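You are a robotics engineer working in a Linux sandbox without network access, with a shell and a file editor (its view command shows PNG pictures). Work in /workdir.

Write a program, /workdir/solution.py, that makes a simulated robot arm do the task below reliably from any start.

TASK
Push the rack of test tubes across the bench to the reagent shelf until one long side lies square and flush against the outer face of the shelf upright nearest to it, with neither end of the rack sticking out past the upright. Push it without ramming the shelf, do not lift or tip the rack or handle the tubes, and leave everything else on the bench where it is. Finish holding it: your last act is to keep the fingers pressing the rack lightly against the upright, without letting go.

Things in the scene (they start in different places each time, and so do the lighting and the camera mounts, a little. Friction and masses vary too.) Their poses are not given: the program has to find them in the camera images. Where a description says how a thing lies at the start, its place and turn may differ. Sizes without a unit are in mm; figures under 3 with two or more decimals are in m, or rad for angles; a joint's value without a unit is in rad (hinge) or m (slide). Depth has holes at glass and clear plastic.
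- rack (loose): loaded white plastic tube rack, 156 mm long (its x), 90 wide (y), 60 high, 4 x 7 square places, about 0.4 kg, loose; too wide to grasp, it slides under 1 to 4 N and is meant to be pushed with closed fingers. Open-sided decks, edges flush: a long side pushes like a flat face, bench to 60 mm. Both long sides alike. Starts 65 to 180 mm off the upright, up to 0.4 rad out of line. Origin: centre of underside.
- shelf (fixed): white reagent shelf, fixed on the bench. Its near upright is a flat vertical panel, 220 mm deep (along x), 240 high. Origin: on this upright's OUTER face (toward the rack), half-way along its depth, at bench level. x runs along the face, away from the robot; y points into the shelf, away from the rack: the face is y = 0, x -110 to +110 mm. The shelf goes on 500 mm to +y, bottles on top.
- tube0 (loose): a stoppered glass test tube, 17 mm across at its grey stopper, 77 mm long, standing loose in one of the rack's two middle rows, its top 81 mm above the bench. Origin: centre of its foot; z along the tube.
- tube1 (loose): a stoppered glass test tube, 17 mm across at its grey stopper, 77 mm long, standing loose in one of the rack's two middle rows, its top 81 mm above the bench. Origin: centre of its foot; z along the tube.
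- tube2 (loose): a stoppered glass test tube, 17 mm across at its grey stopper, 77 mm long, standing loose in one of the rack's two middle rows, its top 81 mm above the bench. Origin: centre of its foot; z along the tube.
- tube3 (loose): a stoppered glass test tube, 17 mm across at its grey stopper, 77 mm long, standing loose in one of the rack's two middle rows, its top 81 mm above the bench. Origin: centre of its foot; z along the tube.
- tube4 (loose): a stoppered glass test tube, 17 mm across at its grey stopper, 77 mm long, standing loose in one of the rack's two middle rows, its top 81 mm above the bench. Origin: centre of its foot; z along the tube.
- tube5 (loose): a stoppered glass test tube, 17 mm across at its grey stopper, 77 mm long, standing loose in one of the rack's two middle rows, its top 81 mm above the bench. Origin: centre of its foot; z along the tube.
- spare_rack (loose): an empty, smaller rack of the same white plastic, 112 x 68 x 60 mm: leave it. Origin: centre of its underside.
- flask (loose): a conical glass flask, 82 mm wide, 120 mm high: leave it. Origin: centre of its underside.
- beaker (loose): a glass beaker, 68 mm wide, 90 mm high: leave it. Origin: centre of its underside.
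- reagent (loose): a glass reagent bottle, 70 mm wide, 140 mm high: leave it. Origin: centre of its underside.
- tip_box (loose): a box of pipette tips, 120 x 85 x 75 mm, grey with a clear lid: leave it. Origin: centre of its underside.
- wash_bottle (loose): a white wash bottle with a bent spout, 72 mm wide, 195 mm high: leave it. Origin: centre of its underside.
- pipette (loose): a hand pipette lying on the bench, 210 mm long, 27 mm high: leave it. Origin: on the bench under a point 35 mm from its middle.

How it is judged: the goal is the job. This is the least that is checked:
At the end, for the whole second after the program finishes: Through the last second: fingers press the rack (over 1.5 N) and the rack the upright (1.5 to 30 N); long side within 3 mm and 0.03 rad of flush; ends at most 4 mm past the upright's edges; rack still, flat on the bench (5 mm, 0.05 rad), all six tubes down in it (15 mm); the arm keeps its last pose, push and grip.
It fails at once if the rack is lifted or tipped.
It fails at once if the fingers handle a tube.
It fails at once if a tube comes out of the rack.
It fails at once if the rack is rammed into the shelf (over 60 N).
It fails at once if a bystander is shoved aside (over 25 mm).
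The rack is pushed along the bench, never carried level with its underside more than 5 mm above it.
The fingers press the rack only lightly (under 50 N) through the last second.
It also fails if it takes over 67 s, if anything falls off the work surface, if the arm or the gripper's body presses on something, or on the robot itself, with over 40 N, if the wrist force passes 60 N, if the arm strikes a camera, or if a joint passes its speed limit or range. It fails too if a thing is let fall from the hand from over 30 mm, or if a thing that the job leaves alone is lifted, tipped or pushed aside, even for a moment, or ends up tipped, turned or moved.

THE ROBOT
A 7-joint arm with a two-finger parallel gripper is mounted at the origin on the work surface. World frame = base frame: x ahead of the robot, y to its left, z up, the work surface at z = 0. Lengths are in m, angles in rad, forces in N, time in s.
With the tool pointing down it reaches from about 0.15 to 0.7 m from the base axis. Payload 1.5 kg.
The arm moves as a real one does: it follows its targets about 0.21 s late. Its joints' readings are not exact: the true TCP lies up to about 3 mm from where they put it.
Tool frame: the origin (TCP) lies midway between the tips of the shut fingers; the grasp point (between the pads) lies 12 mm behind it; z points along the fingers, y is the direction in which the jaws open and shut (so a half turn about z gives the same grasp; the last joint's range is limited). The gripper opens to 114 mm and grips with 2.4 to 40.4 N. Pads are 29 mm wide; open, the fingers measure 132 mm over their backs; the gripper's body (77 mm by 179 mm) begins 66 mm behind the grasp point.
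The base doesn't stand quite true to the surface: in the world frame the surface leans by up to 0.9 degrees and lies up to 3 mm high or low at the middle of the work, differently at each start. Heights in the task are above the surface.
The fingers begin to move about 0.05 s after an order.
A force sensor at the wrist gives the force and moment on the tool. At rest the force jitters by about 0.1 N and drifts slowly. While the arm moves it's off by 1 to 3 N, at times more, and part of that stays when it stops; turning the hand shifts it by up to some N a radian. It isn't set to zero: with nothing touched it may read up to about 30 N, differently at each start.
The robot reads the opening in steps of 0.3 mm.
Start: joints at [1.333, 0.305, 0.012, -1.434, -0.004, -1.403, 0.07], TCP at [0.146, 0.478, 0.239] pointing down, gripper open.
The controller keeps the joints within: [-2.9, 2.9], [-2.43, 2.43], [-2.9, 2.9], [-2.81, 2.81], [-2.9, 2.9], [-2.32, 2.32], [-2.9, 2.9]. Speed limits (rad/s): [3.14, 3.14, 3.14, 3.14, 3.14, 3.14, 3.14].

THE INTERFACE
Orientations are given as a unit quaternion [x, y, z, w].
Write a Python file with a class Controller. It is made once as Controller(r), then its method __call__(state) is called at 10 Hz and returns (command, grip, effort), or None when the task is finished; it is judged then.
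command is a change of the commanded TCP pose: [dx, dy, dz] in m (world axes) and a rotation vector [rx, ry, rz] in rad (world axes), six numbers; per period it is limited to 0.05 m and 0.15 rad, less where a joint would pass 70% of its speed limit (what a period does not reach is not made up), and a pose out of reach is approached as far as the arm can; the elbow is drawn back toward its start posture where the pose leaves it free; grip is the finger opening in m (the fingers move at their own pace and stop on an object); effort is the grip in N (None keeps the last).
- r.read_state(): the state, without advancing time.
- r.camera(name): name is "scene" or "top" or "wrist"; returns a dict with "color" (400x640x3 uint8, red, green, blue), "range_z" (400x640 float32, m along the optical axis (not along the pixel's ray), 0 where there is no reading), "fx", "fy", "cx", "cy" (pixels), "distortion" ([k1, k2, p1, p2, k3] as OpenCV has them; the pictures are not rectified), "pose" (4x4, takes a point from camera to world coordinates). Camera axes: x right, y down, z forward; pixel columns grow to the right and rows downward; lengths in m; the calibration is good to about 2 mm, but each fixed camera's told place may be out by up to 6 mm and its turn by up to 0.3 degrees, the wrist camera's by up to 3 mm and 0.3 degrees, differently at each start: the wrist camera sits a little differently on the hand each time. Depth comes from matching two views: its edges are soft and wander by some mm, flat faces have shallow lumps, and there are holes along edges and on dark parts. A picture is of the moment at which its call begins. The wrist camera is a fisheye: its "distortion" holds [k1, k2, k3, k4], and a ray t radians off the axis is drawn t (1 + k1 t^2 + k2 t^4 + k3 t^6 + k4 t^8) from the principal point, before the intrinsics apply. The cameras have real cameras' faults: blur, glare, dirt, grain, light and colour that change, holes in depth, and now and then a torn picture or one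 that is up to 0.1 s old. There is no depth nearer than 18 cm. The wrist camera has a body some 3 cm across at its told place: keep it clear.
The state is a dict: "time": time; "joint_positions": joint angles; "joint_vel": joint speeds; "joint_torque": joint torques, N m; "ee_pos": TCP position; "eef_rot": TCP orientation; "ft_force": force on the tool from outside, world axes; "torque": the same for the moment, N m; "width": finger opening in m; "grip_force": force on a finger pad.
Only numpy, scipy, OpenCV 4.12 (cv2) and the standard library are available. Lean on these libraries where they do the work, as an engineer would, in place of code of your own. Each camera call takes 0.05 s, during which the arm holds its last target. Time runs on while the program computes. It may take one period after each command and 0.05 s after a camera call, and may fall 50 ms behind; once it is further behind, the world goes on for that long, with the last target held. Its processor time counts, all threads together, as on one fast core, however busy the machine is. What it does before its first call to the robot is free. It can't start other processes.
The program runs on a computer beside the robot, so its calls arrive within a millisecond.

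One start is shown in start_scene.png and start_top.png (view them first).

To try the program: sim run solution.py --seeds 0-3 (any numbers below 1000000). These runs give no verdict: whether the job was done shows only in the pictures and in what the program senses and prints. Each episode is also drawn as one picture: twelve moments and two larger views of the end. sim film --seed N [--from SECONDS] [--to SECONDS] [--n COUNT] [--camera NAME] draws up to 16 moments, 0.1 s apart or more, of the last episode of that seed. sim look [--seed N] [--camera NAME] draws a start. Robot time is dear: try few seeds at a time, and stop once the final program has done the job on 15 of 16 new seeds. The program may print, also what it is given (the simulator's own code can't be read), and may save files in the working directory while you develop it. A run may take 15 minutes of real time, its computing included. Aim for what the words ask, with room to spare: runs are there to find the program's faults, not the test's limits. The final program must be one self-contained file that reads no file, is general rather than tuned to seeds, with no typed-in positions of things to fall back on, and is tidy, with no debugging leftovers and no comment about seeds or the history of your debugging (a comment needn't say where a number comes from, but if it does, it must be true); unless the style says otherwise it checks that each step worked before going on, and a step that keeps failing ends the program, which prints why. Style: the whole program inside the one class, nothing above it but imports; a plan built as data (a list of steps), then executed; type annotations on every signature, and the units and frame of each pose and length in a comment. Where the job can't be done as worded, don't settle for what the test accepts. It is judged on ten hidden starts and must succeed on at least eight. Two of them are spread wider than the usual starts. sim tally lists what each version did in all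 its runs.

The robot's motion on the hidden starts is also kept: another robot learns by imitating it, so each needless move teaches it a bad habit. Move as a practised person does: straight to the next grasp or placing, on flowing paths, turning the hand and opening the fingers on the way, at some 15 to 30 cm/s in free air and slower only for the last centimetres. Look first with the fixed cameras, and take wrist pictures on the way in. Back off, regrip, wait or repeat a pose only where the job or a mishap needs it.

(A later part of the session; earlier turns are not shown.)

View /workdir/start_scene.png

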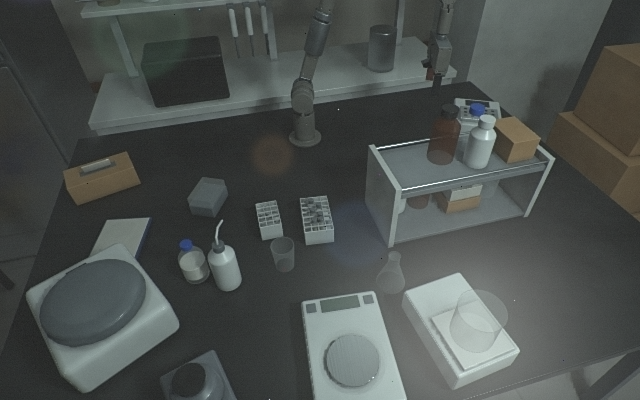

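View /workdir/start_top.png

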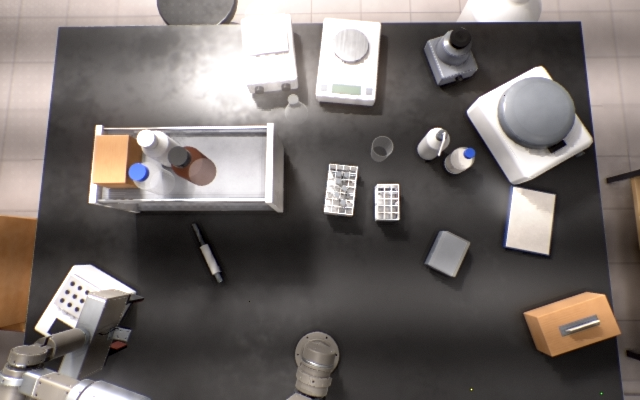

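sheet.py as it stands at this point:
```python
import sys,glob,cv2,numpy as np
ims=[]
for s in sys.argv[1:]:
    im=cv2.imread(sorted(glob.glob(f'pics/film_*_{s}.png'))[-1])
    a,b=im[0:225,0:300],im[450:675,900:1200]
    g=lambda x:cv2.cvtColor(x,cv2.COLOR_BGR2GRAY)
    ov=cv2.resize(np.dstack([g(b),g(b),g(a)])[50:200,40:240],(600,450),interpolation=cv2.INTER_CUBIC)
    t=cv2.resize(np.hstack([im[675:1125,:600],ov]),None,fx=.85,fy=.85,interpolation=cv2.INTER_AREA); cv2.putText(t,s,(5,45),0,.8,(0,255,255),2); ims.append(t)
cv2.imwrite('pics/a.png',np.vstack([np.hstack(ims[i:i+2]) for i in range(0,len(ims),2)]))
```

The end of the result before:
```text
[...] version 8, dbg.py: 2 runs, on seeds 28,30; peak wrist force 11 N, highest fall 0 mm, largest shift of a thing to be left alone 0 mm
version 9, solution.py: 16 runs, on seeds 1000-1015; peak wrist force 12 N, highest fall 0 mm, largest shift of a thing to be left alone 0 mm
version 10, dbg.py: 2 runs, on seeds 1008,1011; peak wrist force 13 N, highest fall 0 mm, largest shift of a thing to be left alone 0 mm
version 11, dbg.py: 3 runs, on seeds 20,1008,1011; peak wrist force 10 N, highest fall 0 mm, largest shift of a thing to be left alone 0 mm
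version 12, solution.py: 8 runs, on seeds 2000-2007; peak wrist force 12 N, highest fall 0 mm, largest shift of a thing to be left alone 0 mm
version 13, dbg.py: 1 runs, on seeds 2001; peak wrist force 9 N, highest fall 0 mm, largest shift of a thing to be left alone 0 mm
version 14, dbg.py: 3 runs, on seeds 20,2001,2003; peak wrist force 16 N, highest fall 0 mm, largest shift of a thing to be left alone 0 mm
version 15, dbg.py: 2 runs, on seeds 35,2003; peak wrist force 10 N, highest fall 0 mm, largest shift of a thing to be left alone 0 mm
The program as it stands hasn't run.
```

```bash
cd /workdir && sed -n 258,552p solution.py
```

```text
        yield from self.glide(self.spin(np.array([self.contact - self.slider[3], 0.0]), self.slider[2]), self.slider[2])

    def press(self) -> Iterator[None]:
        """Swings the rack flush about its leading corner and leans on it until the force is light and steady."""
        wanted = self.slide_force + self.PRESS
        self.posture = np.array([self.POSTURES[0, 0], self.posture[1], 0.0])
        move = self.touch_point(self.flush(self.ahead)) - self.touch_point(self.ahead)  # m, shelf frame
        for _ in self.glide(move + [0, 0.5 * wanted / self.STIFFNESS], 0.0, 1.5 * self.LANDING_SPEED):
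            yield
            if self.push_force() > wanted:
                break
        steady = 0
        for _ in range(50):
            error = wanted - self.push_force()
            # Bearing down a little keeps the fingers from lifting the rack as the arm flexes.
            bearing = self.state["ft_force"][2] - self.free_force[2]
            steady = steady + 1 if abs(error) < 2.0 and bearing > -2.5 else 0
            if steady >= 3:
                self.track()
                if not self.unseen:
                    return
            advance = 0.0 if abs(error) < 2.0 else np.clip(0.2 * error / self.STIFFNESS, -0.002, 0.002)
            rise = 0.2 * (bearing - 0.2 * self.push_force()) / self.VERTICAL_STIFFNESS
            self.drive(np.array([0.0, advance]), rise, 0.0)
            yield
        raise self.Failure("the force does not settle")

    def check_held(self) -> None:
        x, _, yaw, _ = self.slider
        self.require(abs(yaw) < 0.03 and self.gap(self.slider) < 0.01, f"the rack is not flush ({yaw:+.3f} rad)")
        self.require(abs(x) < self.HALF_FACE - self.HALF_LENGTH,
                     f"the rack sticks out past the upright ({1e3 * x:+.0f} mm off centre)", self.Hopeless)

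    def ease_off(self) -> Iterator[None]:
        """Takes the load off the rack, so that it can be swung flush afresh."""
        yield from self.glide(np.array([0.0, -max(self.push_force(), 0) / self.STIFFNESS]), 0.0)
        yield from self.settle()
        self.unseen = 0
        self.track()

    # ---------------------------------------------------------------- the hand

    def hand_turn(self, yaw: float, posture: np.ndarray) -> Rotation:
        """Tool orientation (world) for pushing a rack at this yaw (world), the camera toward the shelf."""
        return Rotation.from_euler("ZXZ", [yaw + posture[2], np.pi + posture[0], -np.pi / 2])

    def reach_turn(self, share: Any) -> Rotation:
        """Tool orientation (world) at a share of the reach; the turn is over before the hand comes down."""
        return self.swing(self.ease(share / 0.8))

    def behind_rack(self, points: np.ndarray, posture: np.ndarray, standoff: float) -> np.ndarray:
        """Points of the hand (m, tool frame) in the rack frame, the fingers a standoff (m) behind its middle."""
        lean, height, skew = posture
        front = self.FINGER_FRONT + 0.006 * abs(skew) + max(-lean, 0) * (self.RACK_HEIGHT - height)
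        return self.hand_turn(0.0, posture).apply(points) + [0, -self.HALF_WIDTH - front - standoff, height]

    def start_point(self) -> np.ndarray:
        """Where the TCP comes down behind the rack, m, world."""
        tcp = self.behind_rack(np.zeros(3), self.posture, self.standoff)
        xy = self.place(tcp[:2] + [self.contact, 0], self.rack)
        return np.r_[xy, self.bench_z(xy, self.bench) + self.posture[1]]

    def finger(self) -> np.ndarray:
        """The middle of the fingers' pushing edge: [x, y], m, shelf frame."""
        state = self.robot.read_state()
        edge = state["ee_pos"] + Rotation.from_quat(state["eef_rot"]).apply([self.FINGER_FRONT, 0, 0])
        return self.spin(edge[:2] - self.shelf[:2], -self.shelf[2])

    def push_force(self) -> float:
        """The force with which the fingers push toward the upright, N."""
        return float(-self.spin((self.state["ft_force"] - self.free_force)[:2], -self.shelf[2])[1])

    def pending(self) -> np.ndarray:
        """The commanded motion that the lagging arm has yet to make, m, world."""
        trail = np.array(self.trail[-12:])
        then = self.robot.read_state()["time"] - self.LAG
        return self.target - [np.interp(then, trail[:, 0], axis) for axis in trail[:, 1:].T]

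    def expected(self) -> np.ndarray:
        """Where the TCP will read once the arm has caught up with its target, m, world."""
        return self.robot.read_state()["ee_pos"] + self.pending()

    def drive(self, move: np.ndarray, rise: float, yaw: float) -> None:
        """Moves the target by [x, y] and up by a rise (m), and turns it to push a rack at this yaw (shelf frame)."""
        self.target = self.target + np.r_[self.spin(move, self.shelf[2]), rise]
        swing = (self.hand_turn(self.shelf[2] + yaw, self.posture) * self.turn.inv()).as_rotvec()
        self.turn = Rotation.from_rotvec(swing * min(1.0, 0.1 / (np.linalg.norm(swing) + 1e-9))) * self.turn

    def glide(self, move: np.ndarray, yaw: float, speed: float = 0.06) -> Iterator[None]:
        """A straight move by [x, y] (m) at a speed (m/s), turning to a yaw (both shelf frame)."""
        count = int(np.linalg.norm(move) / (speed * self.PERIOD)) + 1
        for between in np.linspace(self.ahead[2], yaw, count + 1)[1:]:
            self.drive(move / count, 0.0, between)
            yield

    # ---------------------------------------------------------------- sliding (sliders may be stacked)

    def slide(self, slider: np.ndarray, move: np.ndarray) -> np.ndarray:
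        """The slider after the touching fingers move a little by [x, y] (m, rack frame).

        Quasi-static: the rack's centre moves along the push, whose slope friction limits, and the
        rack turns by the push's moment over GYRATION squared.
        """
        lever, depth, g2 = slider[..., 3], self.HALF_WIDTH, self.GYRATION ** 2
        a, b, c = 1 + depth ** 2 / g2, depth * lever / g2, 1 + lever ** 2 / g2
        sideways, forward = c * move[..., 0] - b * move[..., 1], a * move[..., 1] - b * move[..., 0]
        slope = np.clip(sideways / np.maximum(forward, 1e-9), -self.FINGER_FRICTION, self.FINGER_FRICTION)
        travel = np.maximum(move[..., 1], 0) / (b * slope + c)
        shift = self.spin(np.stack([slope * travel, travel], -1), slider[..., 2])
        turn, slip = travel * (lever + depth * slope) / g2, move[..., 0] - travel * (a * slope + b)
        return slider + np.stack([shift[..., 0], shift[..., 1], turn, slip], -1)

    def follow(self, slider: np.ndarray, start: np.ndarray, end: np.ndarray) -> tuple:
        """The slider after the fingers go from start to end (m, shelf frame), and how far (m) they are short of it."""
        start, end = self.spin(np.array([start, end]) - slider[:2], -slider[2])
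        loose = max(-self.HALF_WIDTH - start[1] - 0.004, 0.0)  # within the camera's error counts as touching
        touching = np.clip(1 - loose / max(end[1] - start[1], 1e-9), 0, 1) * (end - start)
        return self.slide(np.r_[slider[:3], end[0] - touching[0]], touching), loose - (end[1] - start[1])

    def steering(self, slider: np.ndarray, heading: Any) -> np.ndarray:
        """The fingers' move [x, y] (rack frame) per unit of travel that turns the rack to a heading (shelf frame)."""
        lever, depth, g2 = slider[..., 3], self.HALF_WIDTH, self.GYRATION ** 2
        slope = ((heading - slider[..., 2]) / self.TURN_LENGTH * g2 - lever) / depth
        slope = np.clip(slope, -self.FINGER_FRICTION, self.FINGER_FRICTION)
        rate = (lever + depth * slope) / g2
        return np.stack([slope + rate * depth, 1 + rate * lever], -1)

    def gap(self, slider: np.ndarray) -> np.ndarray:
        """From the rack's leading corner to the upright, m."""
        yaw = slider[..., 2]
        return -slider[..., 1] - self.HALF_LENGTH * abs(np.sin(yaw)) - self.HALF_WIDTH * np.cos(yaw)

    def flush(self, slider: np.ndarray) -> np.ndarray:
        """The slider once the rack has swung flush about its leading corner."""
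        yaw, result = slider[..., 2], slider.copy()
        result[..., 0] += np.sign(yaw) * self.HALF_LENGTH * (np.cos(yaw) - 1) - self.HALF_WIDTH * np.sin(yaw)
        result[..., 1], result[..., 2] = -self.HALF_WIDTH, 0.0
        return result

    def touch_point(self, slider: np.ndarray) -> np.ndarray:
        """Where the fingers touch the rack: [x, y], m, shelf frame."""
        return self.place(np.array([slider[3], -self.HALF_WIDTH]), slider)

    def in_world(self, slider: np.ndarray) -> np.ndarray:
        """The rack's pose, world."""
        return np.concatenate([self.place(slider[..., :2], self.shelf), slider[..., 2:3] + self.shelf[2]], -1)

    # ---------------------------------------------------------------- planning

    def rate(self, sliders: np.ndarray, headings: np.ndarray, posture: np.ndarray, skip: int) -> np.ndarray:
        """Plays out strokes, each from a slider on a heading (shelf frame), and returns their costs.

        Clearances are taken at moments 15 mm apart; the hand's, in the given posture, not at the first `skip`.
        """
        course = [sliders]
        for _ in range(60):
            step = np.clip(self.gap(course[-1]) - self.LANDING_GAP / 2, 0, 0.005)
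            if step.max() < 0.0005:
                break
            course.append(self.slide(course[-1], step[:, None] * self.steering(course[-1], headings)))
        landed, end = course[-1], self.flush(course[-1])
        moments = np.array(course[2::3] + [landed, end])[:, :, None]
        poses = self.in_world(moments)
        ends = np.array([[x * self.HALF_LENGTH, y * self.HALF_WIDTH] for x in (-1, 1) for y in np.linspace(-1, 1, 5)])
        room = self.room(self.place(ends, poses), 0.01).min(-1)
        body = self.behind_rack(self.BODY, posture, 0.0)
        body_xy = self.place(body[:, :2] + moments[..., 3:] * [1, 0], poses)
        room[skip:] = np.minimum(room, self.room(body_xy, body[:, 2]).min(-1))[skip:]
        off_centre = (end[:, 0] / 0.008) ** 2 + (end[:, 0] / 0.013) ** 4
        askew = (landed[:, 2] / 0.2) ** 2
        jamming = (np.maximum(landed[:, 3] * landed[:, 2], 0) / 0.01) ** 2  # fingers near the leading corner
        crowding = 0.3 * ((np.maximum(0.015 - room, 0) / 0.005) ** 2).sum(0)
        return off_centre + askew + jamming + crowding

    def rate_contacts(self, pose: np.ndarray) -> np.ndarray:
        """The cost of the best stroke from each of CONTACTS, for a rack at this pose (shelf frame)."""
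        contacts, headings = (grid.ravel() for grid in np.meshgrid(self.CONTACTS, self.HEADINGS, indexing="ij"))
        costs = self.rate(np.c_[np.tile(pose, (len(contacts), 1)), contacts], headings, self.POSTURES[0], 3)
        return costs.reshape(len(self.CONTACTS), -1).min(1) + (self.CONTACTS / 0.025) ** 2

    def choose_stroke(self) -> None:
        """Chooses where and how to set the fingers down, weighing the stroke against the room for the hand."""
        strokes = self.rate_contacts(self.relative(self.rack, self.shelf))
        options = []
        for posture in self.POSTURES:
            awkwardness = (((posture - self.POSTURES[0]) / [0.14, 0.02, 0.2]) ** 2).sum()
            twist = self.rack[2] + posture[2] - np.arctan2(self.rack[1] - self.HALF_WIDTH, self.rack[0])
            awkwardness += (max(twist - self.MAX_TWIST, 0) / 0.03) ** 2
            for closeness, standoff in enumerate(self.STANDOFFS):
                hand = self.behind_rack(self.HAND, posture, standoff)
                xy = self.place(hand[:, :2] + self.CONTACTS[:, None, None] * [1, 0], self.rack)
                room = np.minimum.reduceat(self.room(xy, hand[:, 2]), [0, len(self.FINGERS)], axis=1)  # fingers, rest
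                crowding = ((np.maximum([0.015, 0.025] - room, 0) / 0.003) ** 2).sum(1)
                costs = strokes + crowding + awkwardness + closeness ** 2
                best = np.argmin(costs)
                options.append((costs[best], self.CONTACTS[best], standoff, posture, room[best].min()))
        _, self.contact, self.standoff, self.posture, self.hand_room = min(options, key=itemgetter(0))

    def choose_path(self) -> None:
        """Chooses the shortest Bezier arc that clears everything and comes down behind the rack."""
        start, goal = self.target, self.start_point()
        u = np.linspace(0, 1, 60)
        weights = np.stack([count * u ** i * (1 - u) ** (4 - i) for i, count in enumerate((1, 4, 6, 4, 1))], 1)
        outward = np.r_[self.spin(np.array([-1.0, 0.0]), self.shelf[2]), 0]
        options = []
        for bow in np.linspace(0, 0.4, 11):  # m away from the shelf
            for drop in (0.14, 0.2, 0.26):   # m above the goal
                above = goal + [0, 0, drop]
                bowed = [(start + above) / 2 + bow * outward, above + 0.6 * bow * outward]
                path = weights @ [start, *bowed, goal + [0, 0, 0.8 * drop], goal]
                along = self.lengths(path)
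                hand = path[:, None] + self.HAND @ self.reach_turn(along / along[-1]).as_matrix().swapaxes(1, 2)
                xy, height = hand[..., :2], hand[..., 2] - self.bench_z(goal, self.bench)
                rack = np.hypot(np.maximum(self.off_rack(xy), 0), np.maximum(height - self.TUBE_TOP, 0))
                room, shelf = np.minimum(rack, self.room(xy, height)).min(1), self.off_shelf(xy).min(1)
                # The margins wanted taper to what there is at the path's two ends.
                lack = max((np.minimum(0.04, room[-1] + 0.1 * (along[-1] - along)) - room).max(), 0)
                lack += max((np.minimum(min(0.045, shelf[-1]), shelf[0] + 0.15 * along) - shelf).max(), 0)
                options.append((along[-1] + 20 * lack, path, min(room.min(), shelf[along > 0.15].min())))
        _, self.path, self.path_room = min(options, key=itemgetter(0))

    def room(self, xy: np.ndarray, height: Any) -> np.ndarray:
        """Distance (m, negative inside) to the nearest bystander from points xy (m, world) at a height (m)."""
        cells = (xy - self.map_corner) / self.CELL
        index = [cells[..., 0], cells[..., 1], np.broadcast_to(height / self.CELL, cells.shape[:-1])]
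        return ndimage.map_coordinates(self.clearance, index, order=1, cval=1.0)

    # ---------------------------------------------------------------- seeing

    def look(self, name: str, count: int = 1) -> dict:
        """A camera's picture, its depth the median of several shots.

        Adds "points" ([x, y, height] for each pixel, m, world; NaN without depth), "bench" (the
        bench's plane as this camera sees it) and "eye" (the camera's own [x, y, height]).
        """
        shots = [self.robot.camera(name) for _ in range(count)]
        view = dict(shots[0], fisheye=name == "wrist")
        if count > 1:
            depths = np.sort([shot["range_z"] for shot in shots], axis=0)
            middle = np.minimum(count - 1 - ((depths > 0).sum(0) - 1) // 2, count - 1)
            view["range_z"] = np.take_along_axis(depths, middle[None], 0)[0]
        if name not in self.rays:
            self.rays[name] = self.pixel_rays(view)
        depth, pose = view["range_z"], view["pose"]
        points = cv2.transform(self.rays[name] * np.where(depth > 0, depth, np.nan)[..., None], pose[:3])
        low = points[::6, ::6].reshape(-1, 3).astype(float)
        low = low[(abs(low[:, 2]) < 0.04) & (np.linalg.norm(low[:, :2], axis=1) < 0.9)]
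        bench = np.array([0, 0, np.median(low[:, 2]) if len(low) else 0.0])
        for band in (0.012, 0.006, 0.003):
            flat = low[abs(low[:, 2] - self.bench_z(low, bench)) < band]
            if len(flat) > 200:
                bench = np.linalg.lstsq(np.c_[flat[:, :2], np.ones(len(flat))], flat[:, 2], rcond=None)[0]
        points[..., 2] -= self.bench_z(points, bench.astype(np.float32))
        return dict(view, points=points, bench=bench, eye=pose[:3, 3] - [0, 0, self.bench_z(pose[:3, 3], bench)])

    @staticmethod
    def pixel_rays(view: dict) -> np.ndarray:
        """Each pixel's ray [x, y, 1] in the camera's frame, interpolated from every fourth pixel."""
        height, width = view["range_z"].shape
        matrix = np.array([[view["fx"], 0, view["cx"]], [0, view["fy"], view["cy"]], [0, 0, 1]])
        rows, columns = np.indices((height // 4, width // 4)) * 4 + 1.5
        undistort = cv2.fisheye.undistortPoints if view["fisheye"] else cv2.undistortPoints
        rays = undistort(np.dstack([columns, rows]).reshape(-1, 1, 2), matrix, np.asarray(view["distortion"]))
        rays = np.dstack([rays.reshape(*rows.shape, 2), np.ones(rows.shape)])
        return cv2.resize(rays.astype(np.float32), (width, height))

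    def sample(self, view: dict, image: np.ndarray, xy: np.ndarray, height: Any) -> tuple:
        """The image's values (0 outside it) where points xy (m, world) at a height (m) appear, and their depths (m)."""
        z = height + self.bench_z(xy, view["bench"].astype(np.float32))
        inverse = np.linalg.inv(view["pose"]).astype(np.float32)
        x, y, depth = (row[0] * xy[..., 0] + row[1] * xy[..., 1] + row[3] + row[2] * z for row in inverse[:3])
        x, y, k = x / depth, y / depth, [float(value) for value in view["distortion"]]
        r2 = x * x + y * y + 1e-12
        if view["fisheye"]:
            angle = np.arctan(np.sqrt(r2))
            scale = angle * np.polyval([*k[::-1], 1], angle ** 2) / np.sqrt(r2)
        else:  # the tangential terms are too small to matter here
            scale = 1 + r2 * (k[0] + r2 * (k[1] + r2 * k[4]))
        pixels = (x * scale * view["fx"] + view["cx"], y * scale * view["fy"] + view["cy"])
        columns, rows = (axis.astype(np.float32).reshape(len(z), -1) for axis in pixels)
        return cv2.remap(image, columns, rows, cv2.INTER_NEAREST).reshape(depth.shape), depth

    def sight_rack(self) -> None:
        """Looks for the rack with the wrist camera, and moves all that the fixed cameras found to agree."""
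        view = self.look("wrist")
        seen = self.fit_rack(view, self.rack, 0.03)
        if seen is None:
            return
        self.sightings.append(np.r_[seen, self.bench_z(seen, view["bench"])])
        sighting = np.median(self.sightings[-3:], axis=0)
        self.shelf[:2] += sighting[:2] - self.rack[:2]
        self.map_corner += sighting[:2] - self.rack[:2]
        self.rack = sighting[:3]
        self.bench[2] += sighting[3] - self.bench_z(self.rack, self.bench)
```

```bash
cd /workdir && sim run solution.py --seeds 3000-3007 2>&1 | tail -70 && python3 sheet.py 300{0..7}
```

```text
seed 3000: ran (8.77 s, 0.33 s of it while the program computed)
  peaks (forces smoothed over 0.04 s; joint_speed as a share of its limit): {'wrist_N': 12.39, 'joint_speed': 0.38}
  printed:
    Holding the rack with 8.8 N, +0 mm off centre, -0.003 rad off square, gap -0.7 mm.
seed 3001: ran (7.87 s, 0.17 s of it while the program computed)
  peaks (forces smoothed over 0.04 s; joint_speed as a share of its limit): {'wrist_N': 9.13, 'joint_speed': 0.36}
  printed:
    Holding the rack with 8.2 N, +3 mm off centre, +0.001 rad off square, gap -4.5 mm.
seed 3002: ran (8.07 s, 0.22 s of it while the program computed)
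  peaks (forces smoothed over 0.04 s; joint_speed as a share of its limit): {'wrist_N': 10.33, 'joint_speed': 0.42}
  printed:
    Holding the rack with 8.2 N, -15 mm off centre, +0.008 rad off square, gap +0.4 mm.
seed 3003: ran (8.11 s, 0.21 s of it while the program computed)
  peaks (forces smoothed over 0.04 s; joint_speed as a share of its limit): {'wrist_N': 10.62, 'joint_speed': 0.37}
  printed:
    Holding the rack with 8.7 N, -0 mm off centre, +0.012 rad off square, gap -2.2 mm.
seed 3004: ran (9.32 s, 0.22 s of it while the program computed)
  peaks (forces smoothed over 0.04 s; joint_speed as a share of its limit): {'wrist_N': 9.26, 'joint_speed': 0.45}
  printed:
    Holding the rack with 7.3 N, +1 mm off centre, +0.000 rad off square, gap +0.1 mm.
seed 3005: ran (8.31 s, 0.11 s of it while the program computed)
  peaks (forces smoothed over 0.04 s; joint_speed as a share of its limit): {'wrist_N': 8.81, 'joint_speed': 0.31}
  printed:
    Holding the rack with 7.1 N, +13 mm off centre, +0.010 rad off square, gap -5.1 mm.
seed 3006: ran (8.36 s, 0.16 s of it while the program computed)
  peaks (forces smoothed over 0.04 s; joint_speed as a share of its limit): {'wrist_N': 11.71, 'joint_speed': 0.4}
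  printed:
    Holding the rack with 9.5 N, +1 mm off centre, -0.000 rad off square, gap -3.5 mm.
seed 3007: ran (8.52 s, 0.17 s of it while the program computed)
  peaks (forces smoothed over 0.04 s; joint_speed as a share of its limit): {'wrist_N': 8.58, 'joint_speed': 0.3}
  printed:
    Holding the rack with 7.9 N, +2 mm off centre, +0.003 rad off square, gap -1.1 mm.
seed 3000 drawn, picture: /workdir/pics/film_102_3000.png
seed 3001 drawn, picture: /workdir/pics/film_102_3001.png
seed 3002 drawn, picture: /workdir/pics/film_102_3002.png
seed 3003 drawn, picture: /workdir/pics/film_102_3003.png
seed 3004 drawn, picture: /workdir/pics/film_102_3004.png
seed 3005 drawn, picture: /workdir/pics/film_102_3005.png
seed 3006 drawn, picture: /workdir/pics/film_102_3006.png
seed 3007 drawn, picture: /workdir/pics/film_102_3007.png
8 run
```

View /workdir/pics/a.png

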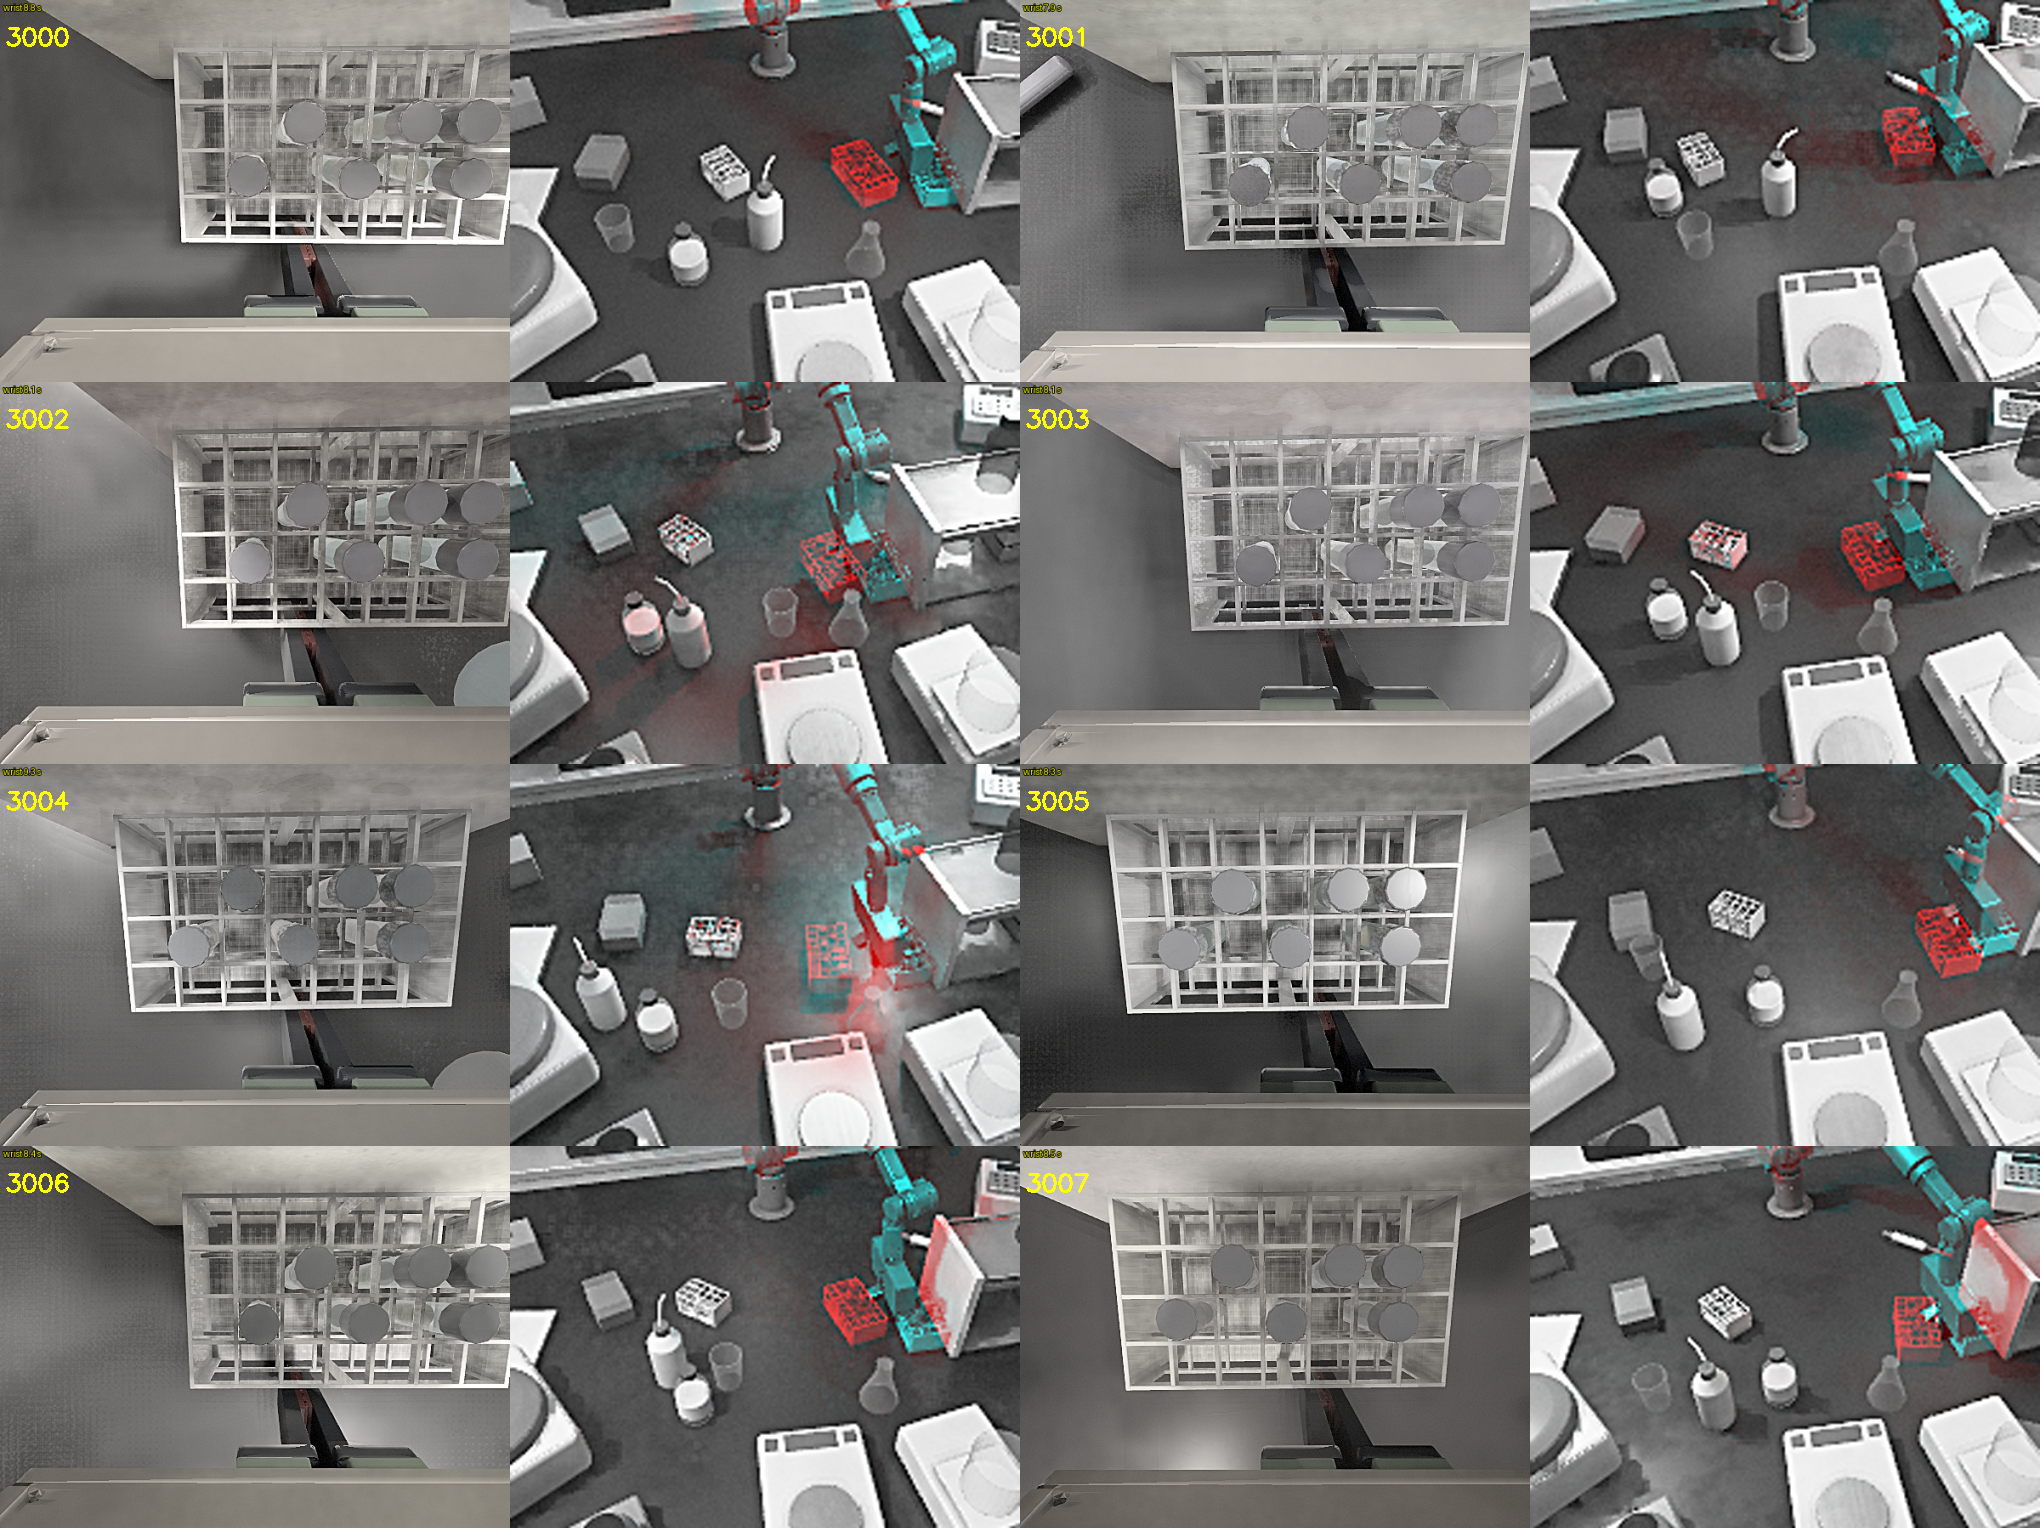

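```bash
cd /workdir && sim run solution.py --seeds 3008-3015 2>&1 | grep -v drawn | tail -70 && python3 sheet.py 30{08..15} && sim tally | tail -4
```

```text
seed 3008: ran (7.82 s, 0.22 s of it while the program computed)
  peaks (forces smoothed over 0.04 s; joint_speed as a share of its limit): {'wrist_N': 12.37, 'joint_speed': 0.34}
  printed:
    Holding the rack with 8.9 N, +0 mm off centre, -0.002 rad off square, gap -1.3 mm.
seed 3009: ran (7.69 s, 0.19 s of it while the program computed)
  peaks (forces smoothed over 0.04 s; joint_speed as a share of its limit): {'wrist_N': 12.19, 'joint_speed': 0.3}
  printed:
    Holding the rack with 8.7 N, +1 mm off centre, -0.009 rad off square, gap +0.5 mm.
seed 3010: ran (9.47 s, 0.23 s of it while the program computed)
  peaks (forces smoothed over 0.04 s; joint_speed as a share of its limit): {'wrist_N': 9.92, 'joint_speed': 0.46}
  printed:
    Holding the rack with 8.2 N, -3 mm off centre, -0.004 rad off square, gap -0.7 mm.
seed 3011: ran (9.5 s, 0.2 s of it while the program computed)
  peaks (forces smoothed over 0.04 s; joint_speed as a share of its limit): {'wrist_N': 8.39, 'joint_speed': 0.39}
  printed:
    Holding the rack with 7.9 N, +1 mm off centre, +0.010 rad off square, gap -1.4 mm.
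seed 3012: ran (8.08 s, 0.18 s of it while the program computed)
  peaks (forces smoothed over 0.04 s; joint_speed as a share of its limit): {'wrist_N': 11.84, 'joint_speed': 0.38}
  printed:
    Holding the rack with 8.8 N, +3 mm off centre, +0.004 rad off square, gap -0.2 mm.
seed 3013: ran (8.85 s, 0.2 s of it while the program computed)
  peaks (forces smoothed over 0.04 s; joint_speed as a share of its limit): {'wrist_N': 8.62, 'joint_speed': 0.43}
  printed:
    Holding the rack with 8.2 N, +2 mm off centre, -0.001 rad off square, gap -0.4 mm.
seed 3014: ran (8.52 s, 0.17 s of it while the program computed)
  peaks (forces smoothed over 0.04 s; joint_speed as a share of its limit): {'wrist_N': 8.61, 'joint_speed': 0.48}
  printed:
    Holding the rack with 8.4 N, -1 mm off centre, +0.005 rad off square, gap -0.3 mm.
seed 3015: ran (8.07 s, 0.17 s of it while the program computed)
  peaks (forces smoothed over 0.04 s; joint_speed as a share of its limit): {'wrist_N': 11.31, 'joint_speed': 0.43}
  printed:
    Holding the rack with 8.4 N, +2 mm off centre, +0.002 rad off square, gap -4.6 mm.
8 run
version 13, dbg.py: 1 runs, on seeds 2001; peak wrist force 9 N, highest fall 0 mm, largest shift of a thing to be left alone 0 mm
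version 14, dbg.py: 3 runs, on seeds 20,2001,2003; peak wrist force 16 N, highest fall 0 mm, largest shift of a thing to be left alone 0 mm
version 15, dbg.py: 2 runs, on seeds 35,2003; peak wrist force 10 N, highest fall 0 mm, largest shift of a thing to be left alone 0 mm
version 16, solution.py as it stands: 16 runs, on seeds 3000-3015; peak wrist force 12 N, highest fall 0 mm, largest shift of a thing to be left alone 0 mm
```

View /workdir/pics/a.png

```bash
cd /workdir && md5sum solution.py && sim tally | head -3
```

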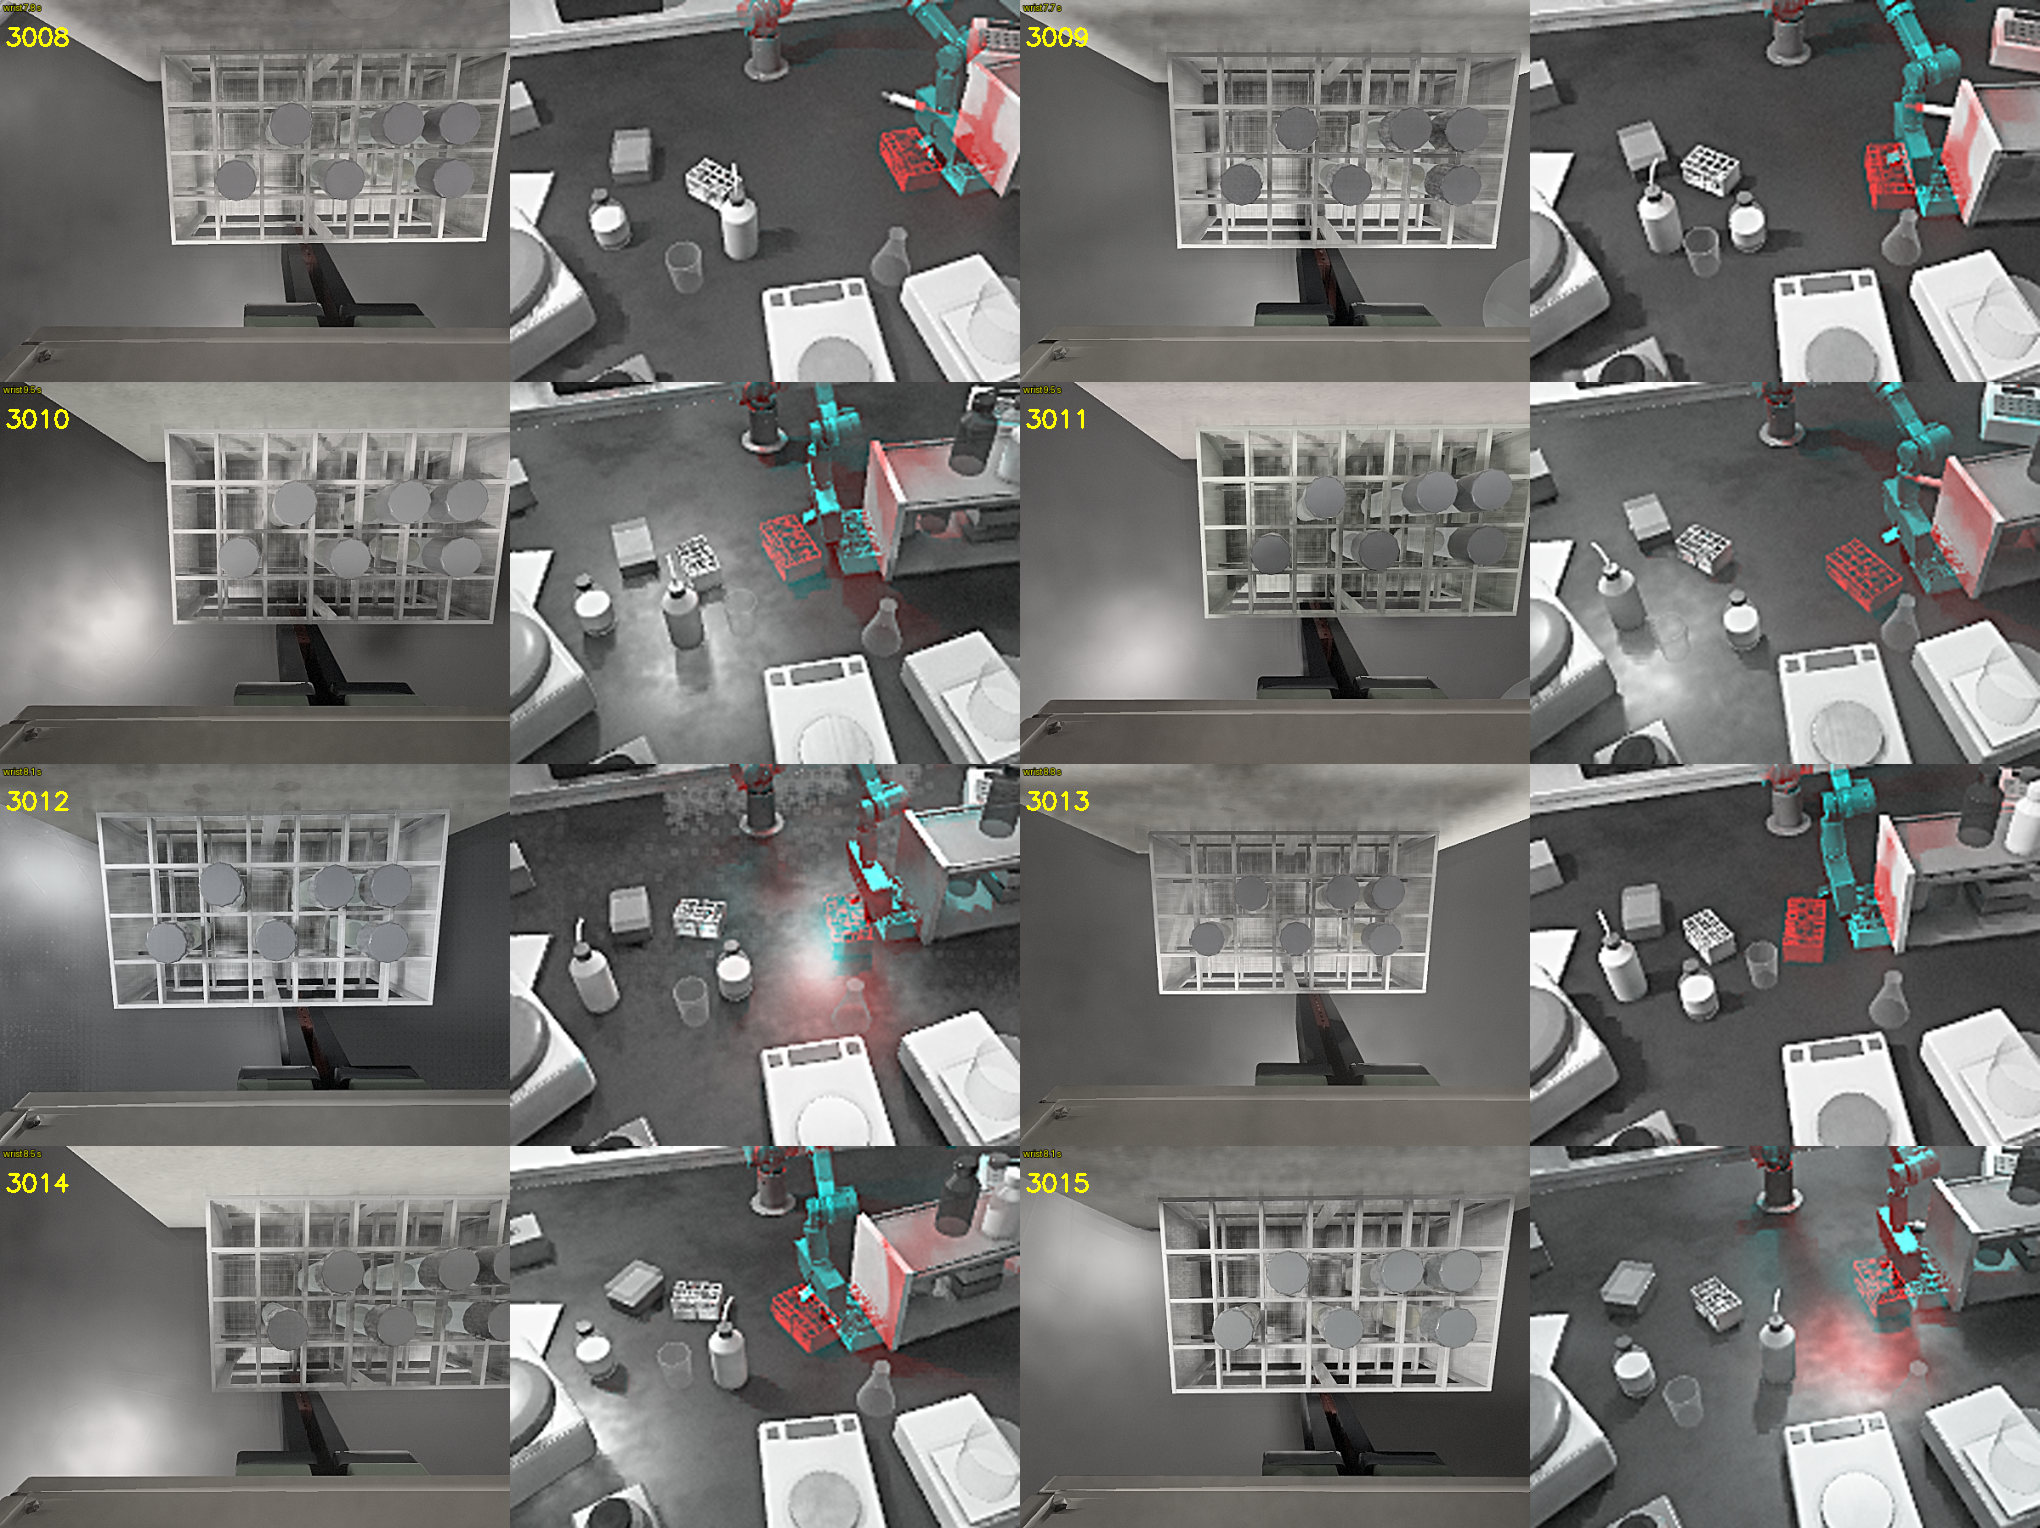

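```text
191a13fc0c2b4a4824c29507b9d69592  solution.py
versions 1-4: 46 runs
version 5, dbg.py: 3 runs, on seeds 6,20,31; peak wrist force 10 N, highest fall 0 mm, largest shift of a thing to be left alone 0 mm
version 6, dbg.py: 6 runs, on seeds 0,2,9,11,16,27; peak wrist force 14 N, highest fall 0 mm, largest shift of a thing to be left alone 0 mm
```

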